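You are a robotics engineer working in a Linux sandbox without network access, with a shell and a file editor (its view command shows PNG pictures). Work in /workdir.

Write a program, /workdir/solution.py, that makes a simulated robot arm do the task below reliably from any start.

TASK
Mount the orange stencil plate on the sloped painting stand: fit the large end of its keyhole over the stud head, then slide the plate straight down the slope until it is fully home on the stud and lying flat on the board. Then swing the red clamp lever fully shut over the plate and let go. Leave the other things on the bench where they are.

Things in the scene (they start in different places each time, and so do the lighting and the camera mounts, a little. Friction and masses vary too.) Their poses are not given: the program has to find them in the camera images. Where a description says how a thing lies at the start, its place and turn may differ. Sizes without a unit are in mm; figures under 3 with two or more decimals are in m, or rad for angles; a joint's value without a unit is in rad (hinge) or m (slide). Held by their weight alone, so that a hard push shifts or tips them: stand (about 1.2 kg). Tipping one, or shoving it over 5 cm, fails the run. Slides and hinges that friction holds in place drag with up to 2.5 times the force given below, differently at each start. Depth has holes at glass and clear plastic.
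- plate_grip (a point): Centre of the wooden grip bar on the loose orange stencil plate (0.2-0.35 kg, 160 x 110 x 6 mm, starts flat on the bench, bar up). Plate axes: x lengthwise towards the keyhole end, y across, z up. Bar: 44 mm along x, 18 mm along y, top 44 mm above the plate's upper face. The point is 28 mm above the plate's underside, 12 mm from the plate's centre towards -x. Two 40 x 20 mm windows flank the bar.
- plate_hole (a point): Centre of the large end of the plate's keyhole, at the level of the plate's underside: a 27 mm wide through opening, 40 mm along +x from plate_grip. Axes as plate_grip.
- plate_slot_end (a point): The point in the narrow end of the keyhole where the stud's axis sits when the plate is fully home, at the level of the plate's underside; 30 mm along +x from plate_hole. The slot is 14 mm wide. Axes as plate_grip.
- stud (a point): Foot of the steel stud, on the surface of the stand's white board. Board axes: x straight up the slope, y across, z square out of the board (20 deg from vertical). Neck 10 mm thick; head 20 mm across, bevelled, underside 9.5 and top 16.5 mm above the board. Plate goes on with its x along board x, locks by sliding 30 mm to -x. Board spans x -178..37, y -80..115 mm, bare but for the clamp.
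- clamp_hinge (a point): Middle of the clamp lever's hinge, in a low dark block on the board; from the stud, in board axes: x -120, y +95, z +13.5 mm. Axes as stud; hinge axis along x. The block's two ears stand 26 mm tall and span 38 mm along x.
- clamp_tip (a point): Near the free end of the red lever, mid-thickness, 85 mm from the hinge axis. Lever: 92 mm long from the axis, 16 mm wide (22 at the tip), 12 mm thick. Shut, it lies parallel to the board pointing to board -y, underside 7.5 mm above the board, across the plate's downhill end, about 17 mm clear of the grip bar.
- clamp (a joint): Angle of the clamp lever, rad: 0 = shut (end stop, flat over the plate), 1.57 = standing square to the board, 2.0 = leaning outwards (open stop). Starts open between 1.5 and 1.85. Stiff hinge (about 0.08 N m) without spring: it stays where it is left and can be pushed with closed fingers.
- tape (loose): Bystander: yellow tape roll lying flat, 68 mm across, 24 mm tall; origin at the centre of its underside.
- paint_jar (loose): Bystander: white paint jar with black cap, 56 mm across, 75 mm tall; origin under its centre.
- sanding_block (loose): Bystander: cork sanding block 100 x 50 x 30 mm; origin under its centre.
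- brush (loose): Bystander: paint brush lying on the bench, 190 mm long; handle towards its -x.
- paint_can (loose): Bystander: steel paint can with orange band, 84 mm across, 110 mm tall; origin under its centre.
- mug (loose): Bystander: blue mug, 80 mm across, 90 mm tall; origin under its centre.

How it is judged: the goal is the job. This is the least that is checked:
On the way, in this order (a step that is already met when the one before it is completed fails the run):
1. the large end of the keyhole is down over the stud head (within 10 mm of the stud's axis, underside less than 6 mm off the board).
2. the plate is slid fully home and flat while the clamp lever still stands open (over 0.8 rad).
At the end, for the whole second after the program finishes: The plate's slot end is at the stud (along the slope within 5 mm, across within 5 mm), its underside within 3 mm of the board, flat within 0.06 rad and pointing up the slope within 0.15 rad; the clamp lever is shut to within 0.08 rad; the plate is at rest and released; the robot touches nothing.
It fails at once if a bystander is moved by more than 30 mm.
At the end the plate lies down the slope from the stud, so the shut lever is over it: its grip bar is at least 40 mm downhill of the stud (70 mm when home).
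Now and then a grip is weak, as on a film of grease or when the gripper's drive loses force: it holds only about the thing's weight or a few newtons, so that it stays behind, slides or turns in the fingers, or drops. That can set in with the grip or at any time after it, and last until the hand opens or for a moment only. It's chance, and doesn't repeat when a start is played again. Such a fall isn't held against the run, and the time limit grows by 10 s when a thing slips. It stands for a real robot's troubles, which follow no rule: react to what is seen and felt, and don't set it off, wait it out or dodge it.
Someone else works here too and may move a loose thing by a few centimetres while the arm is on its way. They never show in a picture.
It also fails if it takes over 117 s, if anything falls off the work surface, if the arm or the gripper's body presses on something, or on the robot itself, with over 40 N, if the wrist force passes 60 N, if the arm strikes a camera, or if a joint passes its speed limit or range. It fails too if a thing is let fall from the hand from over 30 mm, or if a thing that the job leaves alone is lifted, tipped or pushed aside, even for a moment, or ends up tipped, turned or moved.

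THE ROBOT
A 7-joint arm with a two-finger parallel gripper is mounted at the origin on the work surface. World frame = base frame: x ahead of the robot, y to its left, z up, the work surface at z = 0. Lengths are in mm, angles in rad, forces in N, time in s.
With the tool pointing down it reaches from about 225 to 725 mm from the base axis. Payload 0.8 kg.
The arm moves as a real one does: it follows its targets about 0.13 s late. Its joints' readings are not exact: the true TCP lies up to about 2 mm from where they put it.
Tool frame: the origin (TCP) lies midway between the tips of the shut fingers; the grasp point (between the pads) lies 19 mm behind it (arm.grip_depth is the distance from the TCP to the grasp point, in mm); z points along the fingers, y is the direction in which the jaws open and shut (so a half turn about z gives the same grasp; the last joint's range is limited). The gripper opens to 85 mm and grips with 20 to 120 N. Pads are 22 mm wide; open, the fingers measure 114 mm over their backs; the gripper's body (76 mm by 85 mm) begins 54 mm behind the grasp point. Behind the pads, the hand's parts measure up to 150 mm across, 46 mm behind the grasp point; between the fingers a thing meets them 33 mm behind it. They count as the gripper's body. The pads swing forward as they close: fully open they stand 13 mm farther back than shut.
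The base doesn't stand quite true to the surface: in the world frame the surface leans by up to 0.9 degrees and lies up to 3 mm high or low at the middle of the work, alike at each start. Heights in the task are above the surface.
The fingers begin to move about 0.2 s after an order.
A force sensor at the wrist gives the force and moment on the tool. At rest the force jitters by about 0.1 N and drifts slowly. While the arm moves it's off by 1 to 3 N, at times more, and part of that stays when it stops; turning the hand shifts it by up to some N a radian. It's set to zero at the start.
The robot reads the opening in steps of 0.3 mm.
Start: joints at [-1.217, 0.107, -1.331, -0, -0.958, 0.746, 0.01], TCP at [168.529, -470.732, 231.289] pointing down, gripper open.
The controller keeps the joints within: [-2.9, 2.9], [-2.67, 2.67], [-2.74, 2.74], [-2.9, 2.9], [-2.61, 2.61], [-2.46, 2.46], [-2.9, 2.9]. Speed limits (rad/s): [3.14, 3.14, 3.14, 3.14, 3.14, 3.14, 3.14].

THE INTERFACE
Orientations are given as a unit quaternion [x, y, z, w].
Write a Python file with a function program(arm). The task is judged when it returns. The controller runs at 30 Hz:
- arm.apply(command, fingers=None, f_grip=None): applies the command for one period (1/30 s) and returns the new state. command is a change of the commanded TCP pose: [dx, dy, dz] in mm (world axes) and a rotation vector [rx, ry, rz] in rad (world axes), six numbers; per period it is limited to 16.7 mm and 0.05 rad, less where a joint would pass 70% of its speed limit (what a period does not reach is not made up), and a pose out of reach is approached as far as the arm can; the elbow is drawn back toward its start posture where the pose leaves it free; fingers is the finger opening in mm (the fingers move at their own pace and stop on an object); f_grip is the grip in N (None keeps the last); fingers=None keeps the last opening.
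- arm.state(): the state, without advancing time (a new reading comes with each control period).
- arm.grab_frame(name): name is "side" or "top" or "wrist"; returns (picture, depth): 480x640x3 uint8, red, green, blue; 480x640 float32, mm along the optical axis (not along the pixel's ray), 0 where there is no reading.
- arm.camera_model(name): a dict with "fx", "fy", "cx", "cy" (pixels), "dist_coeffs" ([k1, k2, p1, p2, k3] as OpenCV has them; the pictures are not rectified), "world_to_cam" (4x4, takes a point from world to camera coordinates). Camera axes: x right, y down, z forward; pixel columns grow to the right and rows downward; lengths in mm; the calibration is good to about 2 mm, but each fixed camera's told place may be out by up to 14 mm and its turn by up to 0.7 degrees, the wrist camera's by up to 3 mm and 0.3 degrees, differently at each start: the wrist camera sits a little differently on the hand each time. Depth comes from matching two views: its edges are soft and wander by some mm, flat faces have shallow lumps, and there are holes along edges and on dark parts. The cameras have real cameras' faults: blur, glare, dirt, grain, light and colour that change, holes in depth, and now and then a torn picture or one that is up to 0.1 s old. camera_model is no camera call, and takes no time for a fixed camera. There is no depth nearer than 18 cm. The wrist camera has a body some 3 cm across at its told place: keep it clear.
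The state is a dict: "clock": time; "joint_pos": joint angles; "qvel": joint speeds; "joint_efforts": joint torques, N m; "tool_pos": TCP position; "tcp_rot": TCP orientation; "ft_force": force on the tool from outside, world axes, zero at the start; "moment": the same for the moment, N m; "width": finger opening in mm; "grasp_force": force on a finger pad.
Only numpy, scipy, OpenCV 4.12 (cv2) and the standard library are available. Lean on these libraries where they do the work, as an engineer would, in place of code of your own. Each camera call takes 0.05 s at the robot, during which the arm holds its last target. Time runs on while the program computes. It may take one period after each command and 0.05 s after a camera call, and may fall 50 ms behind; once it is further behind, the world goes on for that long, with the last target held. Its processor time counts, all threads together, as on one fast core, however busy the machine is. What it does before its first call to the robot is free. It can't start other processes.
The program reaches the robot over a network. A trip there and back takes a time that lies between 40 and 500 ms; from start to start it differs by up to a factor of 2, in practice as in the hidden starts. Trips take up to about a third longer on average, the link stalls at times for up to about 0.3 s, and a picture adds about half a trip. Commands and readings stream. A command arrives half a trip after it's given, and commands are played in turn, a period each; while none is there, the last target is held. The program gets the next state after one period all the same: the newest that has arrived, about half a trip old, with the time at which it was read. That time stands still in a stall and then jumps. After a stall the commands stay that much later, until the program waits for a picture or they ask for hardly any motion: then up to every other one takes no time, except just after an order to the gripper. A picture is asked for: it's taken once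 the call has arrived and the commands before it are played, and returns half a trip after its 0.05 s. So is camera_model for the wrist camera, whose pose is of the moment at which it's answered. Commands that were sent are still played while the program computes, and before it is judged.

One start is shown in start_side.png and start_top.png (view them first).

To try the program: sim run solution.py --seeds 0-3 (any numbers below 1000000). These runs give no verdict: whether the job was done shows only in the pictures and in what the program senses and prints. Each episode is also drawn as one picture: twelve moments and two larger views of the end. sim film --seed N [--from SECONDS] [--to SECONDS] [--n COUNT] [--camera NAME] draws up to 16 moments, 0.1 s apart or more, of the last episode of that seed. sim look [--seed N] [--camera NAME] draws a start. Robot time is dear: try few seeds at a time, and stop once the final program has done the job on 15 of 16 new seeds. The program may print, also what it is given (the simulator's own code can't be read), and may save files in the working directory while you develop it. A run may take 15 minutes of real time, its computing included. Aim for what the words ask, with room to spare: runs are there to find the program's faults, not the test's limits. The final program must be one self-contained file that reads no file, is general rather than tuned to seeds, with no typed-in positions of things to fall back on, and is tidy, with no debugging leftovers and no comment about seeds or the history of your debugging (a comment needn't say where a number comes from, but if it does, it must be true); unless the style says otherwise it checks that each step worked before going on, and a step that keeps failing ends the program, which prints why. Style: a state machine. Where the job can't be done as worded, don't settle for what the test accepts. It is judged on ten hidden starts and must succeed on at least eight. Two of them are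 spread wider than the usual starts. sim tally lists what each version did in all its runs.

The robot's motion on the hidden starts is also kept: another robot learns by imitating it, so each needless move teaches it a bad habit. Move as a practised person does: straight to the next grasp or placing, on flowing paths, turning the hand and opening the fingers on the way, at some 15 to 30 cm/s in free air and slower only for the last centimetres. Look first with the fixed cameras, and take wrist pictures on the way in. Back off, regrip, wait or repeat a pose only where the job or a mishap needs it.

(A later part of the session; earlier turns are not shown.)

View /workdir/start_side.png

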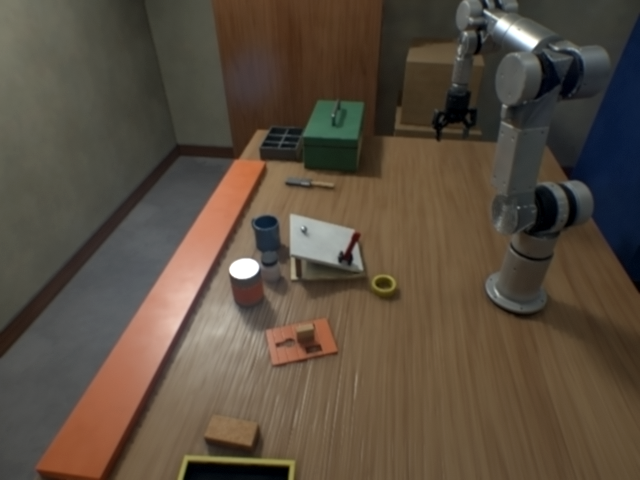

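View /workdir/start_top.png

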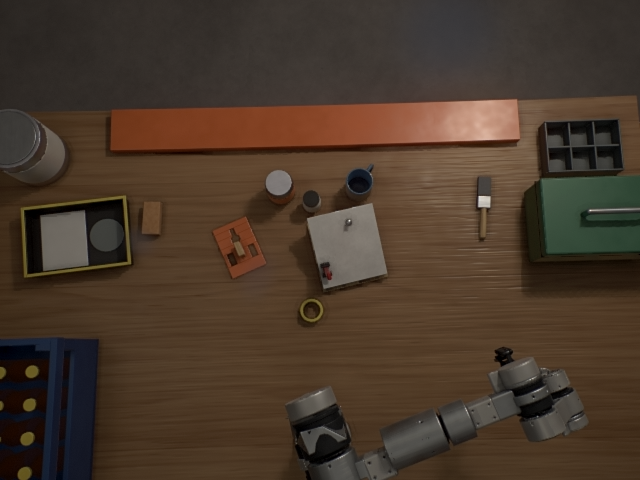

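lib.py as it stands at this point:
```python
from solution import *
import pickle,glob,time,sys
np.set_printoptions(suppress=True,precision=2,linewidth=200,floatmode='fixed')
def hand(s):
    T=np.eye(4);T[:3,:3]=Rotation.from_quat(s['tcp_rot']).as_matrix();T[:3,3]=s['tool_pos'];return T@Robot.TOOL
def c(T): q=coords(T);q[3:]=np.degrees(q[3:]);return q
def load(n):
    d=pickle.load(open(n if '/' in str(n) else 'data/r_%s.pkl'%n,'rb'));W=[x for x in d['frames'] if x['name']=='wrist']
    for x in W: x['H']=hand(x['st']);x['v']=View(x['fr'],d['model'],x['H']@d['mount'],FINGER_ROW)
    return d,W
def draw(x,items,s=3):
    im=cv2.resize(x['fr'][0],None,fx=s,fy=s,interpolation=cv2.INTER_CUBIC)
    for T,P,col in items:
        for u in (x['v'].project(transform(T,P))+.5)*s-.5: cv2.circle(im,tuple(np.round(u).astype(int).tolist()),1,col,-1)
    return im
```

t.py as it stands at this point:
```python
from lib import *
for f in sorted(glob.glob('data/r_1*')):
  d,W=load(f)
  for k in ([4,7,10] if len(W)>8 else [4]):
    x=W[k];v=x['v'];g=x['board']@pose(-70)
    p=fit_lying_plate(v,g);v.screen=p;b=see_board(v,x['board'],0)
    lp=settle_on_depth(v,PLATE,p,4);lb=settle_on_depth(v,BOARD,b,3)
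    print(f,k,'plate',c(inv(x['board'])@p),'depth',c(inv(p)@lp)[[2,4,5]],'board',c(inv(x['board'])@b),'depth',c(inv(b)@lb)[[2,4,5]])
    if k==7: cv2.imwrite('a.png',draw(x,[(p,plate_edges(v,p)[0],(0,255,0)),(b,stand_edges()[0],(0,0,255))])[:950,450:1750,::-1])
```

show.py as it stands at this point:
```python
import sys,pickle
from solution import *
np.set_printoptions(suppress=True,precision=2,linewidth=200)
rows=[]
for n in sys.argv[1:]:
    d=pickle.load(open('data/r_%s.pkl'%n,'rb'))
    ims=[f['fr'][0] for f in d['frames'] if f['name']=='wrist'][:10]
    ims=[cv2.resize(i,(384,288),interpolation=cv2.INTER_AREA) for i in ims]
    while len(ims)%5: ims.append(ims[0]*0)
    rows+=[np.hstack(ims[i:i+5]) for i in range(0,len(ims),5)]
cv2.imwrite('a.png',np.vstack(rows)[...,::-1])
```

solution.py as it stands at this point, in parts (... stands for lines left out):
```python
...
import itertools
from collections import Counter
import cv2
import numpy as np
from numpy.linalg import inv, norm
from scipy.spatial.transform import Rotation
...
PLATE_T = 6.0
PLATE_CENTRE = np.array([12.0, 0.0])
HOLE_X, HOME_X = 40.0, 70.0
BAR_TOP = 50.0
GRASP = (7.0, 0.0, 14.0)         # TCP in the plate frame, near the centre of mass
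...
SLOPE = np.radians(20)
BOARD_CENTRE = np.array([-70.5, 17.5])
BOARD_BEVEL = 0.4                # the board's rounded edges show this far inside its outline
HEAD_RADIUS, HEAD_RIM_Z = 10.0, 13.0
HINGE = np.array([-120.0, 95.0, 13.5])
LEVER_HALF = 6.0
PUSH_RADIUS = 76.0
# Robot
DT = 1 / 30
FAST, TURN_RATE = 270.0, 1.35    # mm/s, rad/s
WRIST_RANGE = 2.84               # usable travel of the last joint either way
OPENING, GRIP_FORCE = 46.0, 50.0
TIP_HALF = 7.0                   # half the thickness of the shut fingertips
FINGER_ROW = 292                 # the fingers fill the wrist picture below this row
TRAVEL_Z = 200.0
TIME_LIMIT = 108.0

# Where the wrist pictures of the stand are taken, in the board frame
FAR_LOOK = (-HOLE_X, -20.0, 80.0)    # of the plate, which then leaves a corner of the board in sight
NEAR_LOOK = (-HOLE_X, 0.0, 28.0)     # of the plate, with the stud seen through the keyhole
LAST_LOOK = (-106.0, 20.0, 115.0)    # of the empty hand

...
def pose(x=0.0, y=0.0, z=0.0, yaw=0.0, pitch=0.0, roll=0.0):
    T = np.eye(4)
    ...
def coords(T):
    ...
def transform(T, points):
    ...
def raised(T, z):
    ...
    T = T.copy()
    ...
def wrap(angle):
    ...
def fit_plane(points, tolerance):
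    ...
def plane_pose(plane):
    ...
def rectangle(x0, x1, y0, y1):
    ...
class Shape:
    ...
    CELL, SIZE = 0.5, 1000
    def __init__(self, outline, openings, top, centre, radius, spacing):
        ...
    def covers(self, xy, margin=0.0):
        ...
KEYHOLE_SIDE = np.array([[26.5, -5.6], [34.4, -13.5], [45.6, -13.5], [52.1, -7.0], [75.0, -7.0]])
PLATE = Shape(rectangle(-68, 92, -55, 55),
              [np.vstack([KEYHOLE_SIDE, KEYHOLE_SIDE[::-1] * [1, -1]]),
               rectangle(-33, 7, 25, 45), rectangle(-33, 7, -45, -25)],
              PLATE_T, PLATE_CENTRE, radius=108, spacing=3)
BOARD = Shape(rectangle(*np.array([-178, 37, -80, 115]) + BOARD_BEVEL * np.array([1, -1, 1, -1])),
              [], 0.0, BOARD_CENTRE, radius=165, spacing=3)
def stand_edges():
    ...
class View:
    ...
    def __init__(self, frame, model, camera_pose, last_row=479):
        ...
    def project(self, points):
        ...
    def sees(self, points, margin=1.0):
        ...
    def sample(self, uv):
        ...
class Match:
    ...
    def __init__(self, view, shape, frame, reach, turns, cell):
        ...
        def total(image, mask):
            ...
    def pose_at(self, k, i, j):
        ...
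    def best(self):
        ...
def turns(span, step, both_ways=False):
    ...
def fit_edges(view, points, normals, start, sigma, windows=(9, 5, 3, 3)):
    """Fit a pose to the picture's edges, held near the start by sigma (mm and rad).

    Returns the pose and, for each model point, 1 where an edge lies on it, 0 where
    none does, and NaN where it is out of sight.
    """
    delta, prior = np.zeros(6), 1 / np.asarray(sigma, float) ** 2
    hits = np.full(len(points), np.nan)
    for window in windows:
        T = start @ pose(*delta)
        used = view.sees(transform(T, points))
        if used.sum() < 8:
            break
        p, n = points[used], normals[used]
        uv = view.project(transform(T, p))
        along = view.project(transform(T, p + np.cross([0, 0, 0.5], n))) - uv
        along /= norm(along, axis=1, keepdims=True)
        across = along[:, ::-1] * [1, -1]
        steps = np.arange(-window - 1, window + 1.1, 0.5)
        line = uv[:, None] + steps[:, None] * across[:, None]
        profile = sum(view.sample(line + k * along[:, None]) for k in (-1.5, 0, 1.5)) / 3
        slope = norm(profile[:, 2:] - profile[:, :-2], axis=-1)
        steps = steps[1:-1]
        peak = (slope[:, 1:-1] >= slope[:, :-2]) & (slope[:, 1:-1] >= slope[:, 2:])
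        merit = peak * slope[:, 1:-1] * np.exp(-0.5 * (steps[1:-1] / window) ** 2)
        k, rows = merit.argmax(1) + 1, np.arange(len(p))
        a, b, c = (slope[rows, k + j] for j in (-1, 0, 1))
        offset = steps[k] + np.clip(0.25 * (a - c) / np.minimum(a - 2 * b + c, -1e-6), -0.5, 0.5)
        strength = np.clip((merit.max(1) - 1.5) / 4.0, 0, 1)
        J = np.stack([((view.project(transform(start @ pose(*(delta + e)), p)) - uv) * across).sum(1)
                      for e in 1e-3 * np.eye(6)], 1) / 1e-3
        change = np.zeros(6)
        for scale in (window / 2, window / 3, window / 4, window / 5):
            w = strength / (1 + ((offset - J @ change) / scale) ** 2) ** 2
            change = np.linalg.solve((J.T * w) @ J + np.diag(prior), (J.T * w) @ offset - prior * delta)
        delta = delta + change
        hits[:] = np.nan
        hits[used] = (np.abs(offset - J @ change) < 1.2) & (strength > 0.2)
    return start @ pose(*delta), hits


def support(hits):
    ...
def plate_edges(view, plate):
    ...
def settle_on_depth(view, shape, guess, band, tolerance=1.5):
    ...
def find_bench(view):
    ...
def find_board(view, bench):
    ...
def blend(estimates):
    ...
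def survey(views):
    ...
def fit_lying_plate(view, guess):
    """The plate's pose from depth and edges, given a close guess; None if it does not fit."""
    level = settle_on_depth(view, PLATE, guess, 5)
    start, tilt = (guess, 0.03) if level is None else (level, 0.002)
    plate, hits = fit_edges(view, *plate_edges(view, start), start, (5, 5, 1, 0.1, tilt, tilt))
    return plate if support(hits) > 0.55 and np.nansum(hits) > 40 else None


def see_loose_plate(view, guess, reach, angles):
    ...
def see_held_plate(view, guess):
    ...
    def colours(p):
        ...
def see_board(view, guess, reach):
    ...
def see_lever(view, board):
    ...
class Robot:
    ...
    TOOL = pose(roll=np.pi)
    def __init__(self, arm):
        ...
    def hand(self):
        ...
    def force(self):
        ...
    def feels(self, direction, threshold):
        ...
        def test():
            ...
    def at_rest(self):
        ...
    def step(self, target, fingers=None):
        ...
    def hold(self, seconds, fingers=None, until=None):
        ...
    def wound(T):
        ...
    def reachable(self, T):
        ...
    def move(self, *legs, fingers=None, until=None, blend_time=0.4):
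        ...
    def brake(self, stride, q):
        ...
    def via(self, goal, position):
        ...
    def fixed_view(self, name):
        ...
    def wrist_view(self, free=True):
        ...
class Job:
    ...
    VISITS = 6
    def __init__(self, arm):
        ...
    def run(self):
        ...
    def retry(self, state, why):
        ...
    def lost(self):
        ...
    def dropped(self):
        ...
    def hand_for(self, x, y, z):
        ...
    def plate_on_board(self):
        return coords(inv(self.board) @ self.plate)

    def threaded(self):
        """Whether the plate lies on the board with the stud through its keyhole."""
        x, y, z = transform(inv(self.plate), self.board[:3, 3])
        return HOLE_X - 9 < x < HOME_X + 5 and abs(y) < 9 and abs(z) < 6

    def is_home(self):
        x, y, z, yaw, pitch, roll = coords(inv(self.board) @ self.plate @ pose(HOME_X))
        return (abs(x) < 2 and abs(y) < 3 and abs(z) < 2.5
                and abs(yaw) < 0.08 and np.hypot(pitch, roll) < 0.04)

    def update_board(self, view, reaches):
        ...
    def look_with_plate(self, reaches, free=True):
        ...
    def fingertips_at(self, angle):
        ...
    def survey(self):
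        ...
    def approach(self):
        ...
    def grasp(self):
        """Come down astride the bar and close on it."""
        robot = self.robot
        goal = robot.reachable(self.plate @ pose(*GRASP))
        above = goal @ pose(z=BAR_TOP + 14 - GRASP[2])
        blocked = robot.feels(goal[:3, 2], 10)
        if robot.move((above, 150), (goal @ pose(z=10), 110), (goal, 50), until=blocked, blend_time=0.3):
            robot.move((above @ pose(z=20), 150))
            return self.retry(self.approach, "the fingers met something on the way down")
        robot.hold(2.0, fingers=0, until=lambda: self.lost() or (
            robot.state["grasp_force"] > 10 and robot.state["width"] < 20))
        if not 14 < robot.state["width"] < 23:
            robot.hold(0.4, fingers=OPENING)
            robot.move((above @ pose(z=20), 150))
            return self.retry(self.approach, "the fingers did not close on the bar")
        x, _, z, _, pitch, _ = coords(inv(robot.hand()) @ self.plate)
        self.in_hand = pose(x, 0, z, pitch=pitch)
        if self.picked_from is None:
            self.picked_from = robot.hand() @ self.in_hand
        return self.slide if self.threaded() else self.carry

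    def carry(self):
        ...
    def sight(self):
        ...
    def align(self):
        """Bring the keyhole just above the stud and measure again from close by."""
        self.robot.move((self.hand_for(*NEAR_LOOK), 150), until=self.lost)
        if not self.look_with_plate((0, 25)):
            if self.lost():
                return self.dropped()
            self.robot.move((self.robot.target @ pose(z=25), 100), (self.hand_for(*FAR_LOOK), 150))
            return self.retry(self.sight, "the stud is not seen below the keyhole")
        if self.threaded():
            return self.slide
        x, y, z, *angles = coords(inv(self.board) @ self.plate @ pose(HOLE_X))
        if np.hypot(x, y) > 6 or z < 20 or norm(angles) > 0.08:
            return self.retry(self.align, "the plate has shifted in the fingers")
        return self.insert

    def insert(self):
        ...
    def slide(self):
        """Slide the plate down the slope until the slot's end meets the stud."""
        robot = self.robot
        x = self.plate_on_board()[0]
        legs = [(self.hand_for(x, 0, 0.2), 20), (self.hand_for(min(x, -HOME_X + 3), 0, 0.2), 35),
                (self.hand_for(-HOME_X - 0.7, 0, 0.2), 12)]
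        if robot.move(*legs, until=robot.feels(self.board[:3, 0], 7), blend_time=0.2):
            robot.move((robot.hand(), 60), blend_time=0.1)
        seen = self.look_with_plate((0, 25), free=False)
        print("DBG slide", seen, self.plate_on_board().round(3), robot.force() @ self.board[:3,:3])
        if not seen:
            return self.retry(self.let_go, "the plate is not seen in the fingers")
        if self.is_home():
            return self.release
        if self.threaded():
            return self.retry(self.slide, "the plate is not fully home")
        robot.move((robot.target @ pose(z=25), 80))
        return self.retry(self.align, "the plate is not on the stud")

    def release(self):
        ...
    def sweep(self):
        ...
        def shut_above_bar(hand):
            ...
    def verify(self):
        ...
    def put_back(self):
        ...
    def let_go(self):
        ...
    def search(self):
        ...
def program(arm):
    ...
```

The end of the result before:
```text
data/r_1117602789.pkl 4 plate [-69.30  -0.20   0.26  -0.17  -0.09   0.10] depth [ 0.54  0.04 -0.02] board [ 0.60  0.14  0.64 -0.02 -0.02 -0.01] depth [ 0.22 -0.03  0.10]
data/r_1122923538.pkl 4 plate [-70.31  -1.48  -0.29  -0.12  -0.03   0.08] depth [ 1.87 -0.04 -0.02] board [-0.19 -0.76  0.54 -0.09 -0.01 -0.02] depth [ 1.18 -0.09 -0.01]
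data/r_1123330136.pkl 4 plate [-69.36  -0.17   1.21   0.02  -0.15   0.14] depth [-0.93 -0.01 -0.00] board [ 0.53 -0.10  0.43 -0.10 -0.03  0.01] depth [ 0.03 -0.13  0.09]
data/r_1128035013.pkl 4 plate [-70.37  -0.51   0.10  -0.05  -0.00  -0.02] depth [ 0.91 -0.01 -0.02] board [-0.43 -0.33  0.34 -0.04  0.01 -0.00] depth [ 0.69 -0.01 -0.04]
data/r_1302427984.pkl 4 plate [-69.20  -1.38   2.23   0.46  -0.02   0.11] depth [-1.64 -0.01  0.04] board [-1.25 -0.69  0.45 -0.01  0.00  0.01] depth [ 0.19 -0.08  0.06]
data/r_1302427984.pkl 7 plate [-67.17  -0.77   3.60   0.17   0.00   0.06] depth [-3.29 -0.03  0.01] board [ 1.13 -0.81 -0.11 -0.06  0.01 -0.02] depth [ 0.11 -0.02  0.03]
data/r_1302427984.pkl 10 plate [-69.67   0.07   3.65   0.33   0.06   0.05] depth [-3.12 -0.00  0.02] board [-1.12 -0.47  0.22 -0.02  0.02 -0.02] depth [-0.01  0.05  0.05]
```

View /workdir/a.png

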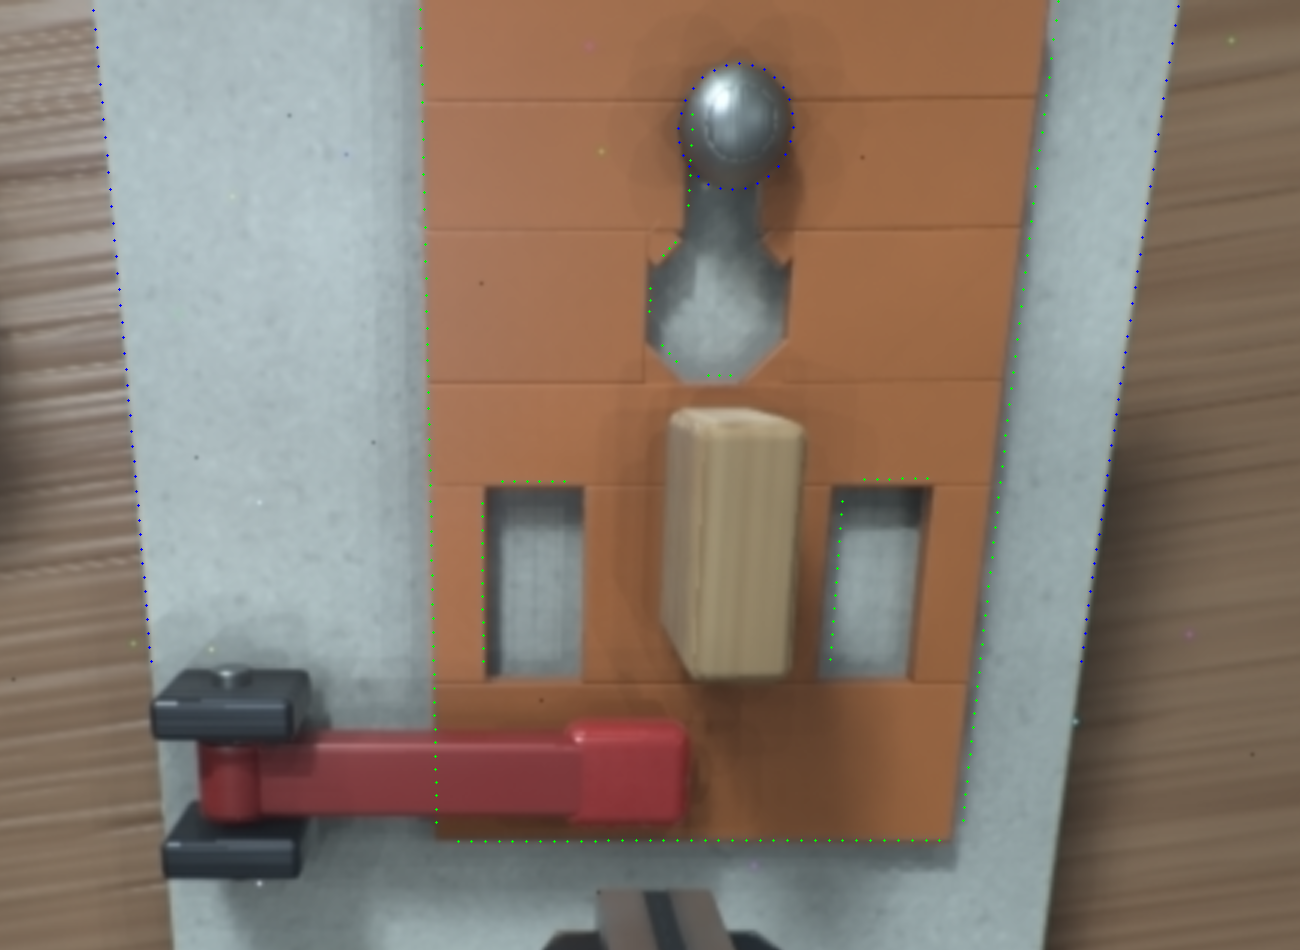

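```bash
cd /workdir; python3 - <<'E'
s=open('solution.py').read()
def rep(a,b):
    global s
    assert s.count(a)==1,(s.count(a),a)
    s=s.replace(a,b)
rep('''        slope = norm(profile[:, 2:] - profile[:, :-2], axis=-1)
''','''        gradient, colour = profile[:, 2:] - profile[:, :-2], profile[:, 1:-1] + 2
        shading = (gradient * colour).sum(-1, keepdims=True) * colour / (colour ** 2).sum(-1, keepdims=True)
        slope = norm(gradient - (1 - SHADE_WEIGHT) * shading, axis=-1)
''')
rep("strength = np.clip((merit.max(1) - 1.5) / 4.0, 0, 1)","strength = np.clip((merit.max(1) - 0.6) / 1.5, 0, 1)")
rep("TRAVEL_Z = 200.0\n","SHADE_WEIGHT = 0.25              # a step in brightness alone may be a shadow's edge\nTRAVEL_Z = 200.0\n")
rep('''    start, tilt = (guess, 0.03) if level is None else (level, 0.002)
    plate, hits = fit_edges(view, *plate_edges(view, start), start, (5, 5, 1, 0.1, tilt, tilt))''','''    start, height, tilt = (guess, 2.0, 0.03) if level is None else (level, 0.15, 0.002)
    plate, hits = fit_edges(view, *plate_edges(view, start), start, (5, 5, height, 0.1, tilt, tilt))''')
open('solution.py','w').write(s)
E
cat > t.py <<'E'
from lib import *
import solution as S
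R=[load(f)[1] for f in sorted(glob.glob('data/r_1*'))]
for sw in (1,.4,.25,.12):
  S.SHADE_WEIGHT=sw;print('--',sw)
  for W in R:
    o=[]
    x=W[0];v=x['v'];p=see_loose_plate(v,x['plate'],70,turns(30,6,True));r,h=fit_edges(v,*plate_edges(v,p),p,(5,5,9,.1,.002,.002));o+=['%.1f %.2f'%(c(inv(p)@r)[2],support(h))]
    for k in ([2,3,6] if len(W)>8 else [2,3]):
        x=W[k];v=x['v'];p=see_held_plate(v,x['H']@x['in_hand']);v.screen=p;b=see_board(v,x['board'],0)
        o+=[c(inv(b)@p)[[0,1,2,4]], '%.2f'%support(fit_edges(v,*stand_edges(),b,(3,3,1,.01,.002,.002))[1])]
    for k in ([4,7,10] if len(W)>8 else [4]):
        x=W[k];v=x['v'];g=x['board']@pose(-70);v.screen=None
        p=fit_lying_plate(v,g);v.screen=p;b=see_board(v,x['board'],0);o+=[c(inv(b)@p)[:3]]
    print(*o)
E
python3 t.py
```

```text
-- 1
-0.0 0.85 [-39.92   0.01  28.17   0.74] 1.00 [-68.78  -0.25   1.70  -0.04] 0.96 [-69.76  -0.45   0.13]
-0.9 0.86 [-39.76  -1.51  28.13   0.06] 0.97 [-70.02  -0.47   0.42   0.00] 0.98 [-69.57  -0.92   0.97]
0.3 0.87 [-40.63  -0.15  26.10   0.20] 1.00 [-69.46  -0.28   0.89  -0.06] 0.97 [-70.10  -0.39   0.01]
-0.6 0.86 [-39.70  -1.17  27.62   0.02] 1.00 [-70.36   0.01   0.41   0.12] 0.95 [-69.71  -0.05   0.52]
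0.0 0.87 [-43.22  -1.11  25.74   3.55] 0.99 [-70.67  -0.24   1.14   0.13] 0.95 [-70.83  -0.07   2.85   0.52] 0.94 [-69.77  -0.11   0.10] [-69.79   0.51   0.09] [-69.95   1.03   0.05]
-- 0.4
0.1 0.85 [-39.92  -0.00  28.16   0.80] 1.00 [-70.18  -0.26   1.76   0.37] 0.96 [-69.69  -0.18   0.12]
-0.8 0.86 [-39.72  -1.55  28.42  -0.10] 0.98 [-70.13  -0.55   0.69  -0.24] 0.92 [-69.49  -0.83   0.78]
0.3 0.87 [-40.49  -0.25  25.30  -0.43] 0.99 [-69.52  -0.26   0.84   0.08] 0.97 [-69.93  -0.31  -0.06]
-0.5 0.86 [-39.72  -1.57  27.49   0.07] 0.97 [-70.39  -0.09   0.73   0.05] 0.94 [-69.61  -0.20   0.56]
0.1 0.90 [-43.20  -1.24  26.20   3.87] 0.99 [-70.65  -0.16   0.75   0.14] 0.93 [-70.57   0.38   0.82   0.32] 0.96 [-69.61  -0.30   0.13] [-69.65   0.31   0.10] [-69.74   0.85   0.10]
-- 0.25
0.4 0.89 [-39.82  -0.19  26.77  -0.31] 1.00 [-70.06   0.07   1.48  -0.00] 0.94 [-69.26  -0.18   0.04]
-0.7 0.92 [-39.74  -1.45  29.48   0.88] 0.99 [-70.19  -0.64   0.62  -0.35] 0.88 [-68.85  -0.92   0.73]
0.4 0.88 [-40.61  -0.32  25.69  -0.06] 0.99 [-69.62  -0.31   0.38  -0.35] 0.95 [-69.85  -0.29  -0.18]
-0.0 0.86 [-39.75  -1.38  27.94  -0.21] 0.96 [-70.44  -0.13   1.09   0.22] 0.89 [-69.77  -0.36   0.52]
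0.3 0.93 [-43.20  -1.27  26.14   3.89] 0.99 [-70.52  -0.34   0.33  -0.06] 0.88 [-70.67   0.09   2.58   0.43] 0.92 [-69.64  -0.34   0.02] [-69.75   0.28  -0.01] [-69.84   0.80  -0.04]
-- 0.12
1.7 0.88 [-39.88  -0.24  27.47   0.32] 0.99 [-70.79  -0.20  -0.71  -1.27] 0.92 [-69.09  -0.34  -0.13]
3.5 0.88 [-39.34  -1.56  27.94  -0.02] 0.98 [-70.26  -0.65   0.64  -0.28] 0.88 [-68.38  -0.93   0.45]
4.3 0.86 [-40.13  -0.24  24.19  -2.24] 1.00 [-69.78  -0.38   0.45   0.20] 0.94 [-69.77  -0.30  -0.44]
3.1 0.93 [-39.27  -1.16  26.73  -2.15] 0.93 [-70.46  -0.07   1.00   0.15] 0.91 [-69.74  -0.36   0.33]
4.2 0.84 [-42.84  -0.93  24.24   2.47] 0.96 [-70.59  -0.17   0.73   0.24] 0.88 [-70.56   0.39   0.76   0.37] 0.94 [-69.65  -0.37  -0.25] [-69.75   0.26  -0.26] [-69.89   0.78  -0.31]
```

```bash
cd /workdir; python3 - <<'E'
s=open('solution.py').read()
def rep(a,b):
    global s
    assert s.count(a)==1,(s.count(a),a)
    s=s.replace(a,b)
rep('''        slope = norm(gradient - (1 - SHADE_WEIGHT) * shading, axis=-1)
''','''        slope = norm(gradient, axis=-1)
        contrast = norm(gradient - (1 - SHADE_WEIGHT) * shading, axis=-1)
''')
rep("merit = peak * slope[:, 1:-1]","merit = peak * contrast[:, 1:-1]")
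rep('''    def is_home(self):''','''    def is_home(self, gap=2.5):''')
rep('''(abs(x) < 2 and abs(y) < 3 and abs(z) < 2.5''','''(abs(x) < 2.3 and abs(y) < 3 and abs(z) < gap''')
rep('''        if self.is_home():
            return self.release''','''        if self.is_home(gap=3.5):
            return self.release''')
rep("-HOME_X - 0.7","-HOME_X - 1.0")
rep('''        return self.slide if self.threaded() else self.carry
''','''        if self.threaded():
            self.board = self.board @ pose(z=self.plate_on_board()[2])
            return self.slide
        return self.carry
''')
open('solution.py','w').write(s)
E
sed -i 's/(1,.4,.25,.12)/(.4,.25)/' t.py; python3 t.py
cat > fault.py <<'E'

# development only: opens the fingers for a moment to imitate a slip
_MODE=%s
class _Fault(_Rec):
    n=0; state_name=''; k=0; fired=False; left=0
    def apply(s,c,f=None,g=None):
        import inspect
        names=[fr.function for fr in inspect.stack(0)[:8]] if not s.fired else []
        if not s.fired and _MODE[0] in names:
            s.k+=1
            if s.k>=_MODE[1]: s.fired=True; s.left=_MODE[3]+1; print('   FAULT',s.a.state()['clock'])
        if s.left>1: f=_MODE[2]; g=20; s.left-=1
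        elif s.left==1: f=0; g=50; s.left=0
        return _Rec.apply(s,c,f,g)
_Rec0=_Rec
def program(arm):
    r=_Fault(arm); j=r.job=Job(r)
    try: j.run()
    finally:
        name="data/r_%%d.pkl"%%(_tm.time_ns()//1000%%10**10); print(name)
        _pk.dump(dict(log=r.log,frames=r.frames,model=j.robot.wrist_model,mount=j.robot.mount),open(name,"wb"))
E
cat > fault.sh <<'E'
python3 -c "
import sys
open('devf_$1.py','w').write(open('solution.py').read()+open('tail.py').read()+open('fault.py').read()%sys.argv[1])" "$2"; sim run devf_$1.py --seeds $1
E
sh fault.sh 8 "('carry',3,24,14)"; sh fault.sh 9 "('carry',55,26,10)";  sh fault.sh 10 "('align',1,26,10)"; sh fault.sh 11 "('insert',3,26,10)"
```

```text
-- 0.4
-0.0 0.85 [-39.93   0.01  28.15   0.72] 1.00 [-70.43  -0.12   1.97   0.35] 0.95 [-69.78  -0.41   0.15]
-0.9 0.86 [-39.76  -1.51  28.14   0.04] 0.97 [-70.03  -0.44   0.46   0.03] 0.97 [-69.63  -0.46   0.88]
0.3 0.87 [-40.63  -0.15  26.10   0.19] 1.00 [-69.47  -0.27   0.89  -0.04] 0.97 [-70.10  -0.40   0.01]
-0.6 0.86 [-39.70  -1.16  27.59  -0.04] 0.98 [-70.36   0.02   0.40   0.10] 0.95 [-69.71  -0.06   0.52]
0.0 0.87 [-43.21  -1.11  25.78   3.54] 0.99 [-70.61  -0.09   0.40  -0.12] 0.95 [-70.71   0.31   1.32   0.44] 0.94 [-69.78  -0.11   0.11] [-69.79   0.52   0.09] [-69.90   1.06   0.09]
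-- 0.25
-0.0 0.85 [-39.96   0.02  28.36   0.89] 1.00 [-70.40  -0.12   1.52   0.08] 0.96 [-69.80  -0.42   0.15]
-0.9 0.86 [-39.45  -2.07  24.05  -2.09] 0.99 [-70.04  -0.48   0.64   0.42] 0.95 [-69.63  -0.44   0.88]
0.3 0.87 [-40.64  -0.14  26.18   0.30] 1.00 [-69.27  -0.11   1.14   0.49] 0.97 [-70.10  -0.41   0.01]
-0.6 0.86 [-39.78  -1.29  27.71   0.21] 0.97 [-70.36   0.12   0.21  -0.06] 0.95 [-69.72  -0.06   0.52]
0.0 0.87 [-43.19  -1.15  25.80   3.87] 0.99 [-70.60  -0.10   0.54   0.04] 0.95 [-70.86  -0.16   3.15   0.48] 0.94 [-69.78  -0.10   0.10] [-69.81   0.53   0.09] [-69.89   1.06   0.09]
seed 8: ran (27.41 s, 0.66 s of it while the program computed)
  peaks (forces smoothed over 0.04 s; joint_speed as a share of its limit): {'wrist_N': 10.94, 'joint_speed': 0.33}; upsets: ['plate was moved 16 mm at 4.1 s']
  printed:
      0.1 s  survey
      1.4 s  approach
      5.0 s  grasp
      6.8 s  carry
       FAULT 6.875
             the plate slipped out of the fingers
      8.0 s  let_go
      8.1 s  approach
      9.7 s  grasp
     11.5 s  carry
     14.4 s  sight
     15.1 s  align
     16.6 s  insert
    DBG insert True 1.8816228755618596
     18.0 s  slide
    DBG slide True [-7.034e+01 -2.200e-01  1.765e+00  0.000e+00  5.000e-03 -1.000e-03] [ 2.69054496 -0.16922804  0.61039254]
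     20.1 s  release
     20.6 s  sweep
    DBG press True [-120.36   26.34   17.61   -0.      0.      0.  ]
     25.3 s  verify
    DBG verify [-6.9794e+01 -3.9600e-01  4.8700e-01  3.0000e-03 -2.0000e-03  1.0000e-03] 0.008235136383310639
    Done: the plate is home on the stud and the clamp is shut.
    data/r_1459060670.pkl
seed 8 drawn, picture: /workdir/pics/film_21_8.png
1 run
seed 9: ran (40.13 s, 0.94 s of it while the program computed)
  peaks (forces smoothed over 0.04 s; joint_speed as a share of its limit): {'wrist_N': 8.45, 'joint_speed': 0.3}; upsets: ['plate was moved 22 mm at 5.7 s']
  printed:
      0.2 s  survey
      2.0 s  approach
      6.8 s  grasp
      8.8 s  carry
             the plate slipped out of the fingers
     10.0 s  let_go
     10.0 s  approach
     12.0 s  grasp
     13.9 s  carry
       FAULT 14.5333
             the plate slipped out of the fingers
     15.8 s  let_go
     15.9 s  search
     17.9 s  approach
     20.2 s  grasp
     22.1 s  carry
     25.3 s  sight
     26.3 s  align
     27.9 s  insert
    DBG insert True 0.6400237787946992
     29.6 s  slide
    DBG slide True [-7.0069e+01 -7.6900e-01  6.0100e-01  0.0000e+00  0.0000e+00 -1.0000e-03] [0.29622599 0.7150844  5.6369996 ]
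     31.9 s  release
     32.6 s  sweep
    DBG press True [-119.52   24.48   17.7     0.     -0.     -0.  ]
     37.7 s  verify
    DBG verify [-6.9802e+01 -7.7900e-01  4.7000e-01 -1.0000e-03  1.0000e-03  5.0000e-03] 0.011083840725093708
    Done: the plate is home on the stud and the clamp is shut.
    data/r_1587350822.pkl
seed 9 drawn, picture: /workdir/pics/film_22_9.png
1 run
seed 10: ran (39.93 s, 1.38 s of it while the program computed)
  peaks (forces smoothed over 0.04 s; joint_speed as a share of its limit): {'wrist_N': 15.26, 'joint_speed': 0.39}
  printed:
      0.1 s  survey
      1.6 s  approach
      4.8 s  grasp
      6.7 s  carry
      9.6 s  sight
     10.2 s  align
       FAULT 10.2417
             the plate slipped out of the fingers
     11.7 s  let_go
     11.7 s  search
             the plate is not seen below the hand
     17.0 s  survey
     18.4 s  approach
     22.7 s  grasp
     24.4 s  carry
     26.9 s  sight
     27.6 s  align
     29.0 s  insert
    DBG insert True 0.9431380635987949
     30.6 s  slide
    DBG slide True [-7.0376e+01  1.2600e-01  1.0710e+00  1.0000e-03  2.0000e-03  1.0000e-03] [ 1.67077371 -0.69145644  4.63396283]
     32.7 s  release
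     33.2 s  sweep
    DBG press True [-119.92   26.38   19.91    0.      0.     -0.  ]
     37.7 s  verify
    DBG verify [-6.9712e+01  8.8000e-02  5.8000e-01  2.0000e-03 -1.0000e-03  1.0000e-03] 0.00679570619951284
    Done: the plate is home on the stud and the clamp is shut.
    data/r_1690260290.pkl
seed 10 drawn, picture: /workdir/pics/film_23_10.png
1 run
seed 11: ran (67.73 s, 3.67 s of it while the program computed)
  peaks (forces smoothed over 0.04 s; joint_speed as a share of its limit): {'wrist_N': 10.59, 'joint_speed': 0.64}
  printed:
      0.2 s  survey
      1.8 s  approach
             the plate is not where it was expected
      6.8 s  search
             the plate is not seen below the hand
     11.9 s  survey
     13.5 s  approach
             the plate is not where it was expected
     19.3 s  search
             the plate is not seen below the hand
     25.4 s  survey
     27.0 s  approach
             the plate is not where it was expected
     31.9 s  search
             the plate is not seen below the hand
     37.0 s  survey
     38.5 s  approach
             the plate is not where it was expected
     42.1 s  search
     44.3 s  approach
     47.0 s  grasp
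     48.9 s  carry
     52.1 s  sight
     53.0 s  align
     54.6 s  insert
       FAULT 54.6333
             the plate slipped out of the fingers
     56.8 s  let_go
     56.8 s  search
     59.1 s  approach
     61.0 s  sweep
    DBG press True [-119.41   26.68   19.8     0.     -0.      0.  ]
     65.4 s  verify
    DBG verify [-6.9711e+01 -5.4300e-01  6.8100e-01  0.0000e+00  1.0000e-03  9.0000e-03] 0.014300168875928634
    Done: the plate is home on the stud and the clamp is shut.
    data/r_1865289459.pkl
seed 11 drawn, picture: /workdir/pics/film_24_11.png
1 run
```

```bash
cd /workdir; python3 show.py 1865289459 1690260290 1587350822
```

View /workdir/a.png

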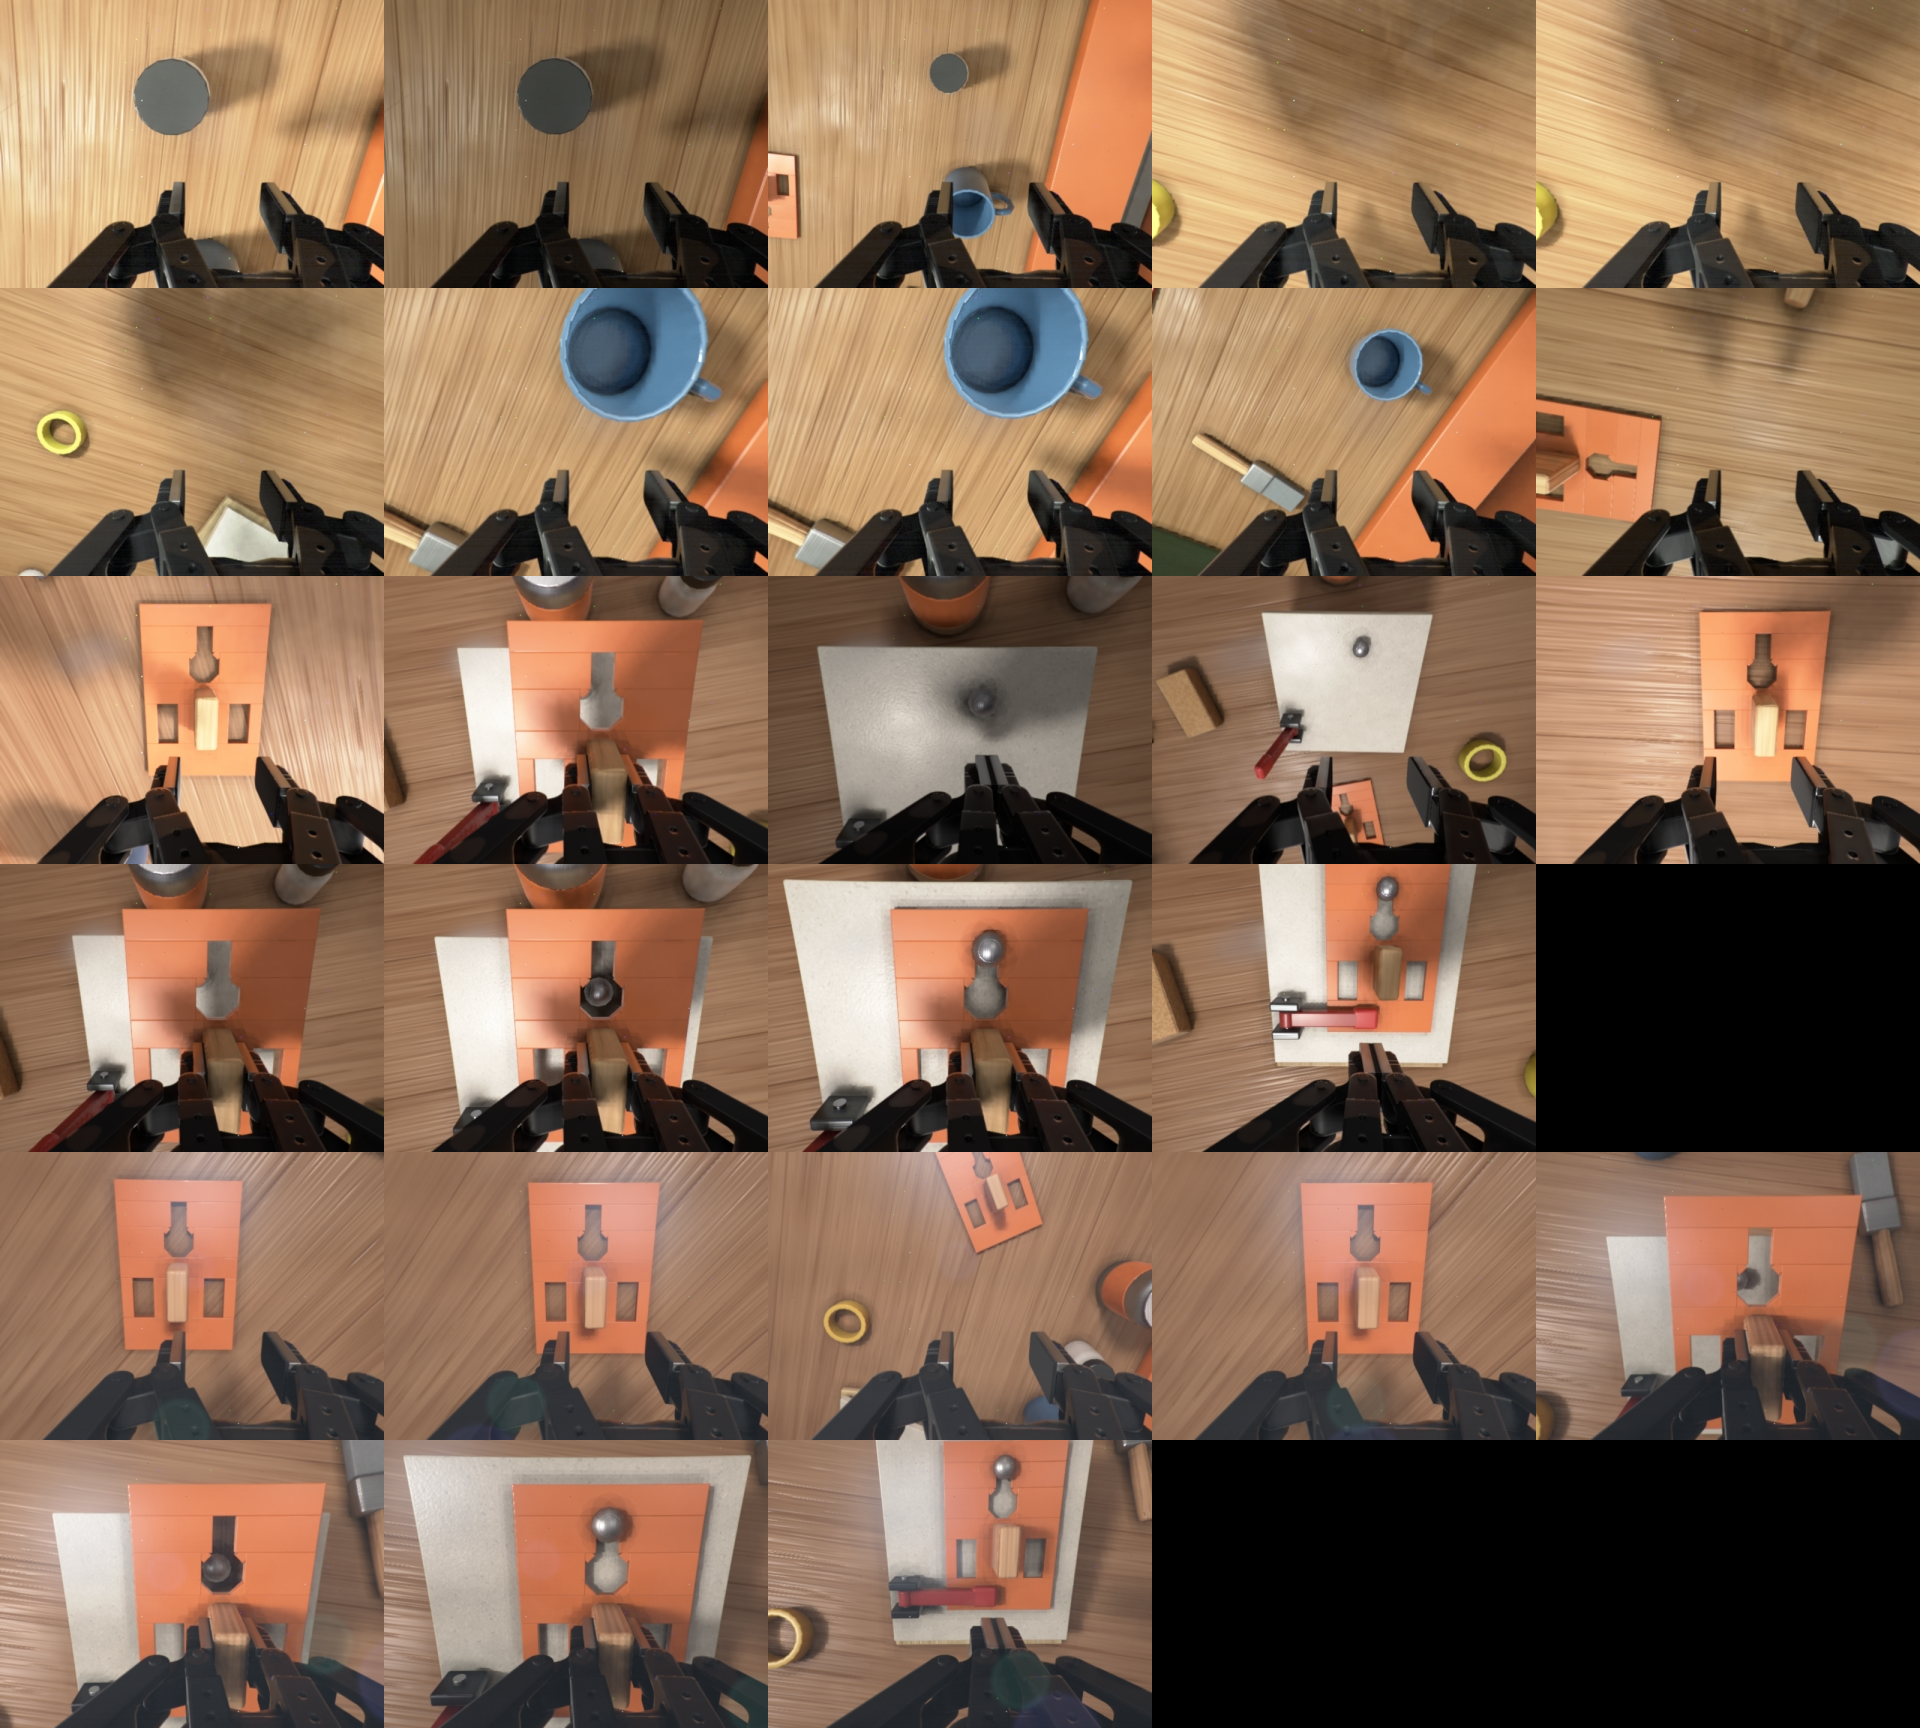

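```bash
cd /workdir; cat > t.py <<'E'
from lib import *
d,W=load(1865289459)
F=[x for x in d['frames'] if x['name']!='wrist']
o=[]
for i in (0,2):
  r=[]
  for x in F[i:i+2]:
    v=View(x['fr'],x['model'],inv(x['model']['world_to_cam']));b=find_bench(v);print(c(b))
    m=Match(v, PLATE, b @ pose(480, 0), (260, 480), np.radians(np.arange(0, 180, 10)), 5.0);p,s=m.best();print(c(p),s)
    r+=[x['fr'][0],cv2.resize(cv2.cvtColor(np.clip(m.scores.max(0)[::-1,::-1]*400,0,255).astype('u1'),cv2.COLOR_GRAY2RGB),(640,480))]
  o+=[np.hstack([r[0],r[2]]),np.hstack([r[1],r[3]])]
cv2.imwrite('a.png',np.vstack(o[:3])[...,::-1])
E
python3 t.py
```

View /workdir/a.png

```text
[ 0.00  0.00  8.86  0.00  0.69 -0.73]
[ 721.59 -220.98    3.04   30.00    0.96   -0.29] 0.28850314021110535
[ 0.00  0.00  7.42  0.00  0.16 -0.53]
[ 394.92 -281.81    8.95   80.00    0.55    0.06] 0.3430061936378479
[ 0.00  0.00  8.27  0.00  0.58 -0.74]
[222.77 172.27   3.80  40.00   0.92  -0.20] 0.34217125177383423
[ 0.00  0.00  7.17  0.00  0.13 -0.54]
[ 394.92 -276.81    8.86   80.00    0.55    0.04] 0.3924930989742279
```

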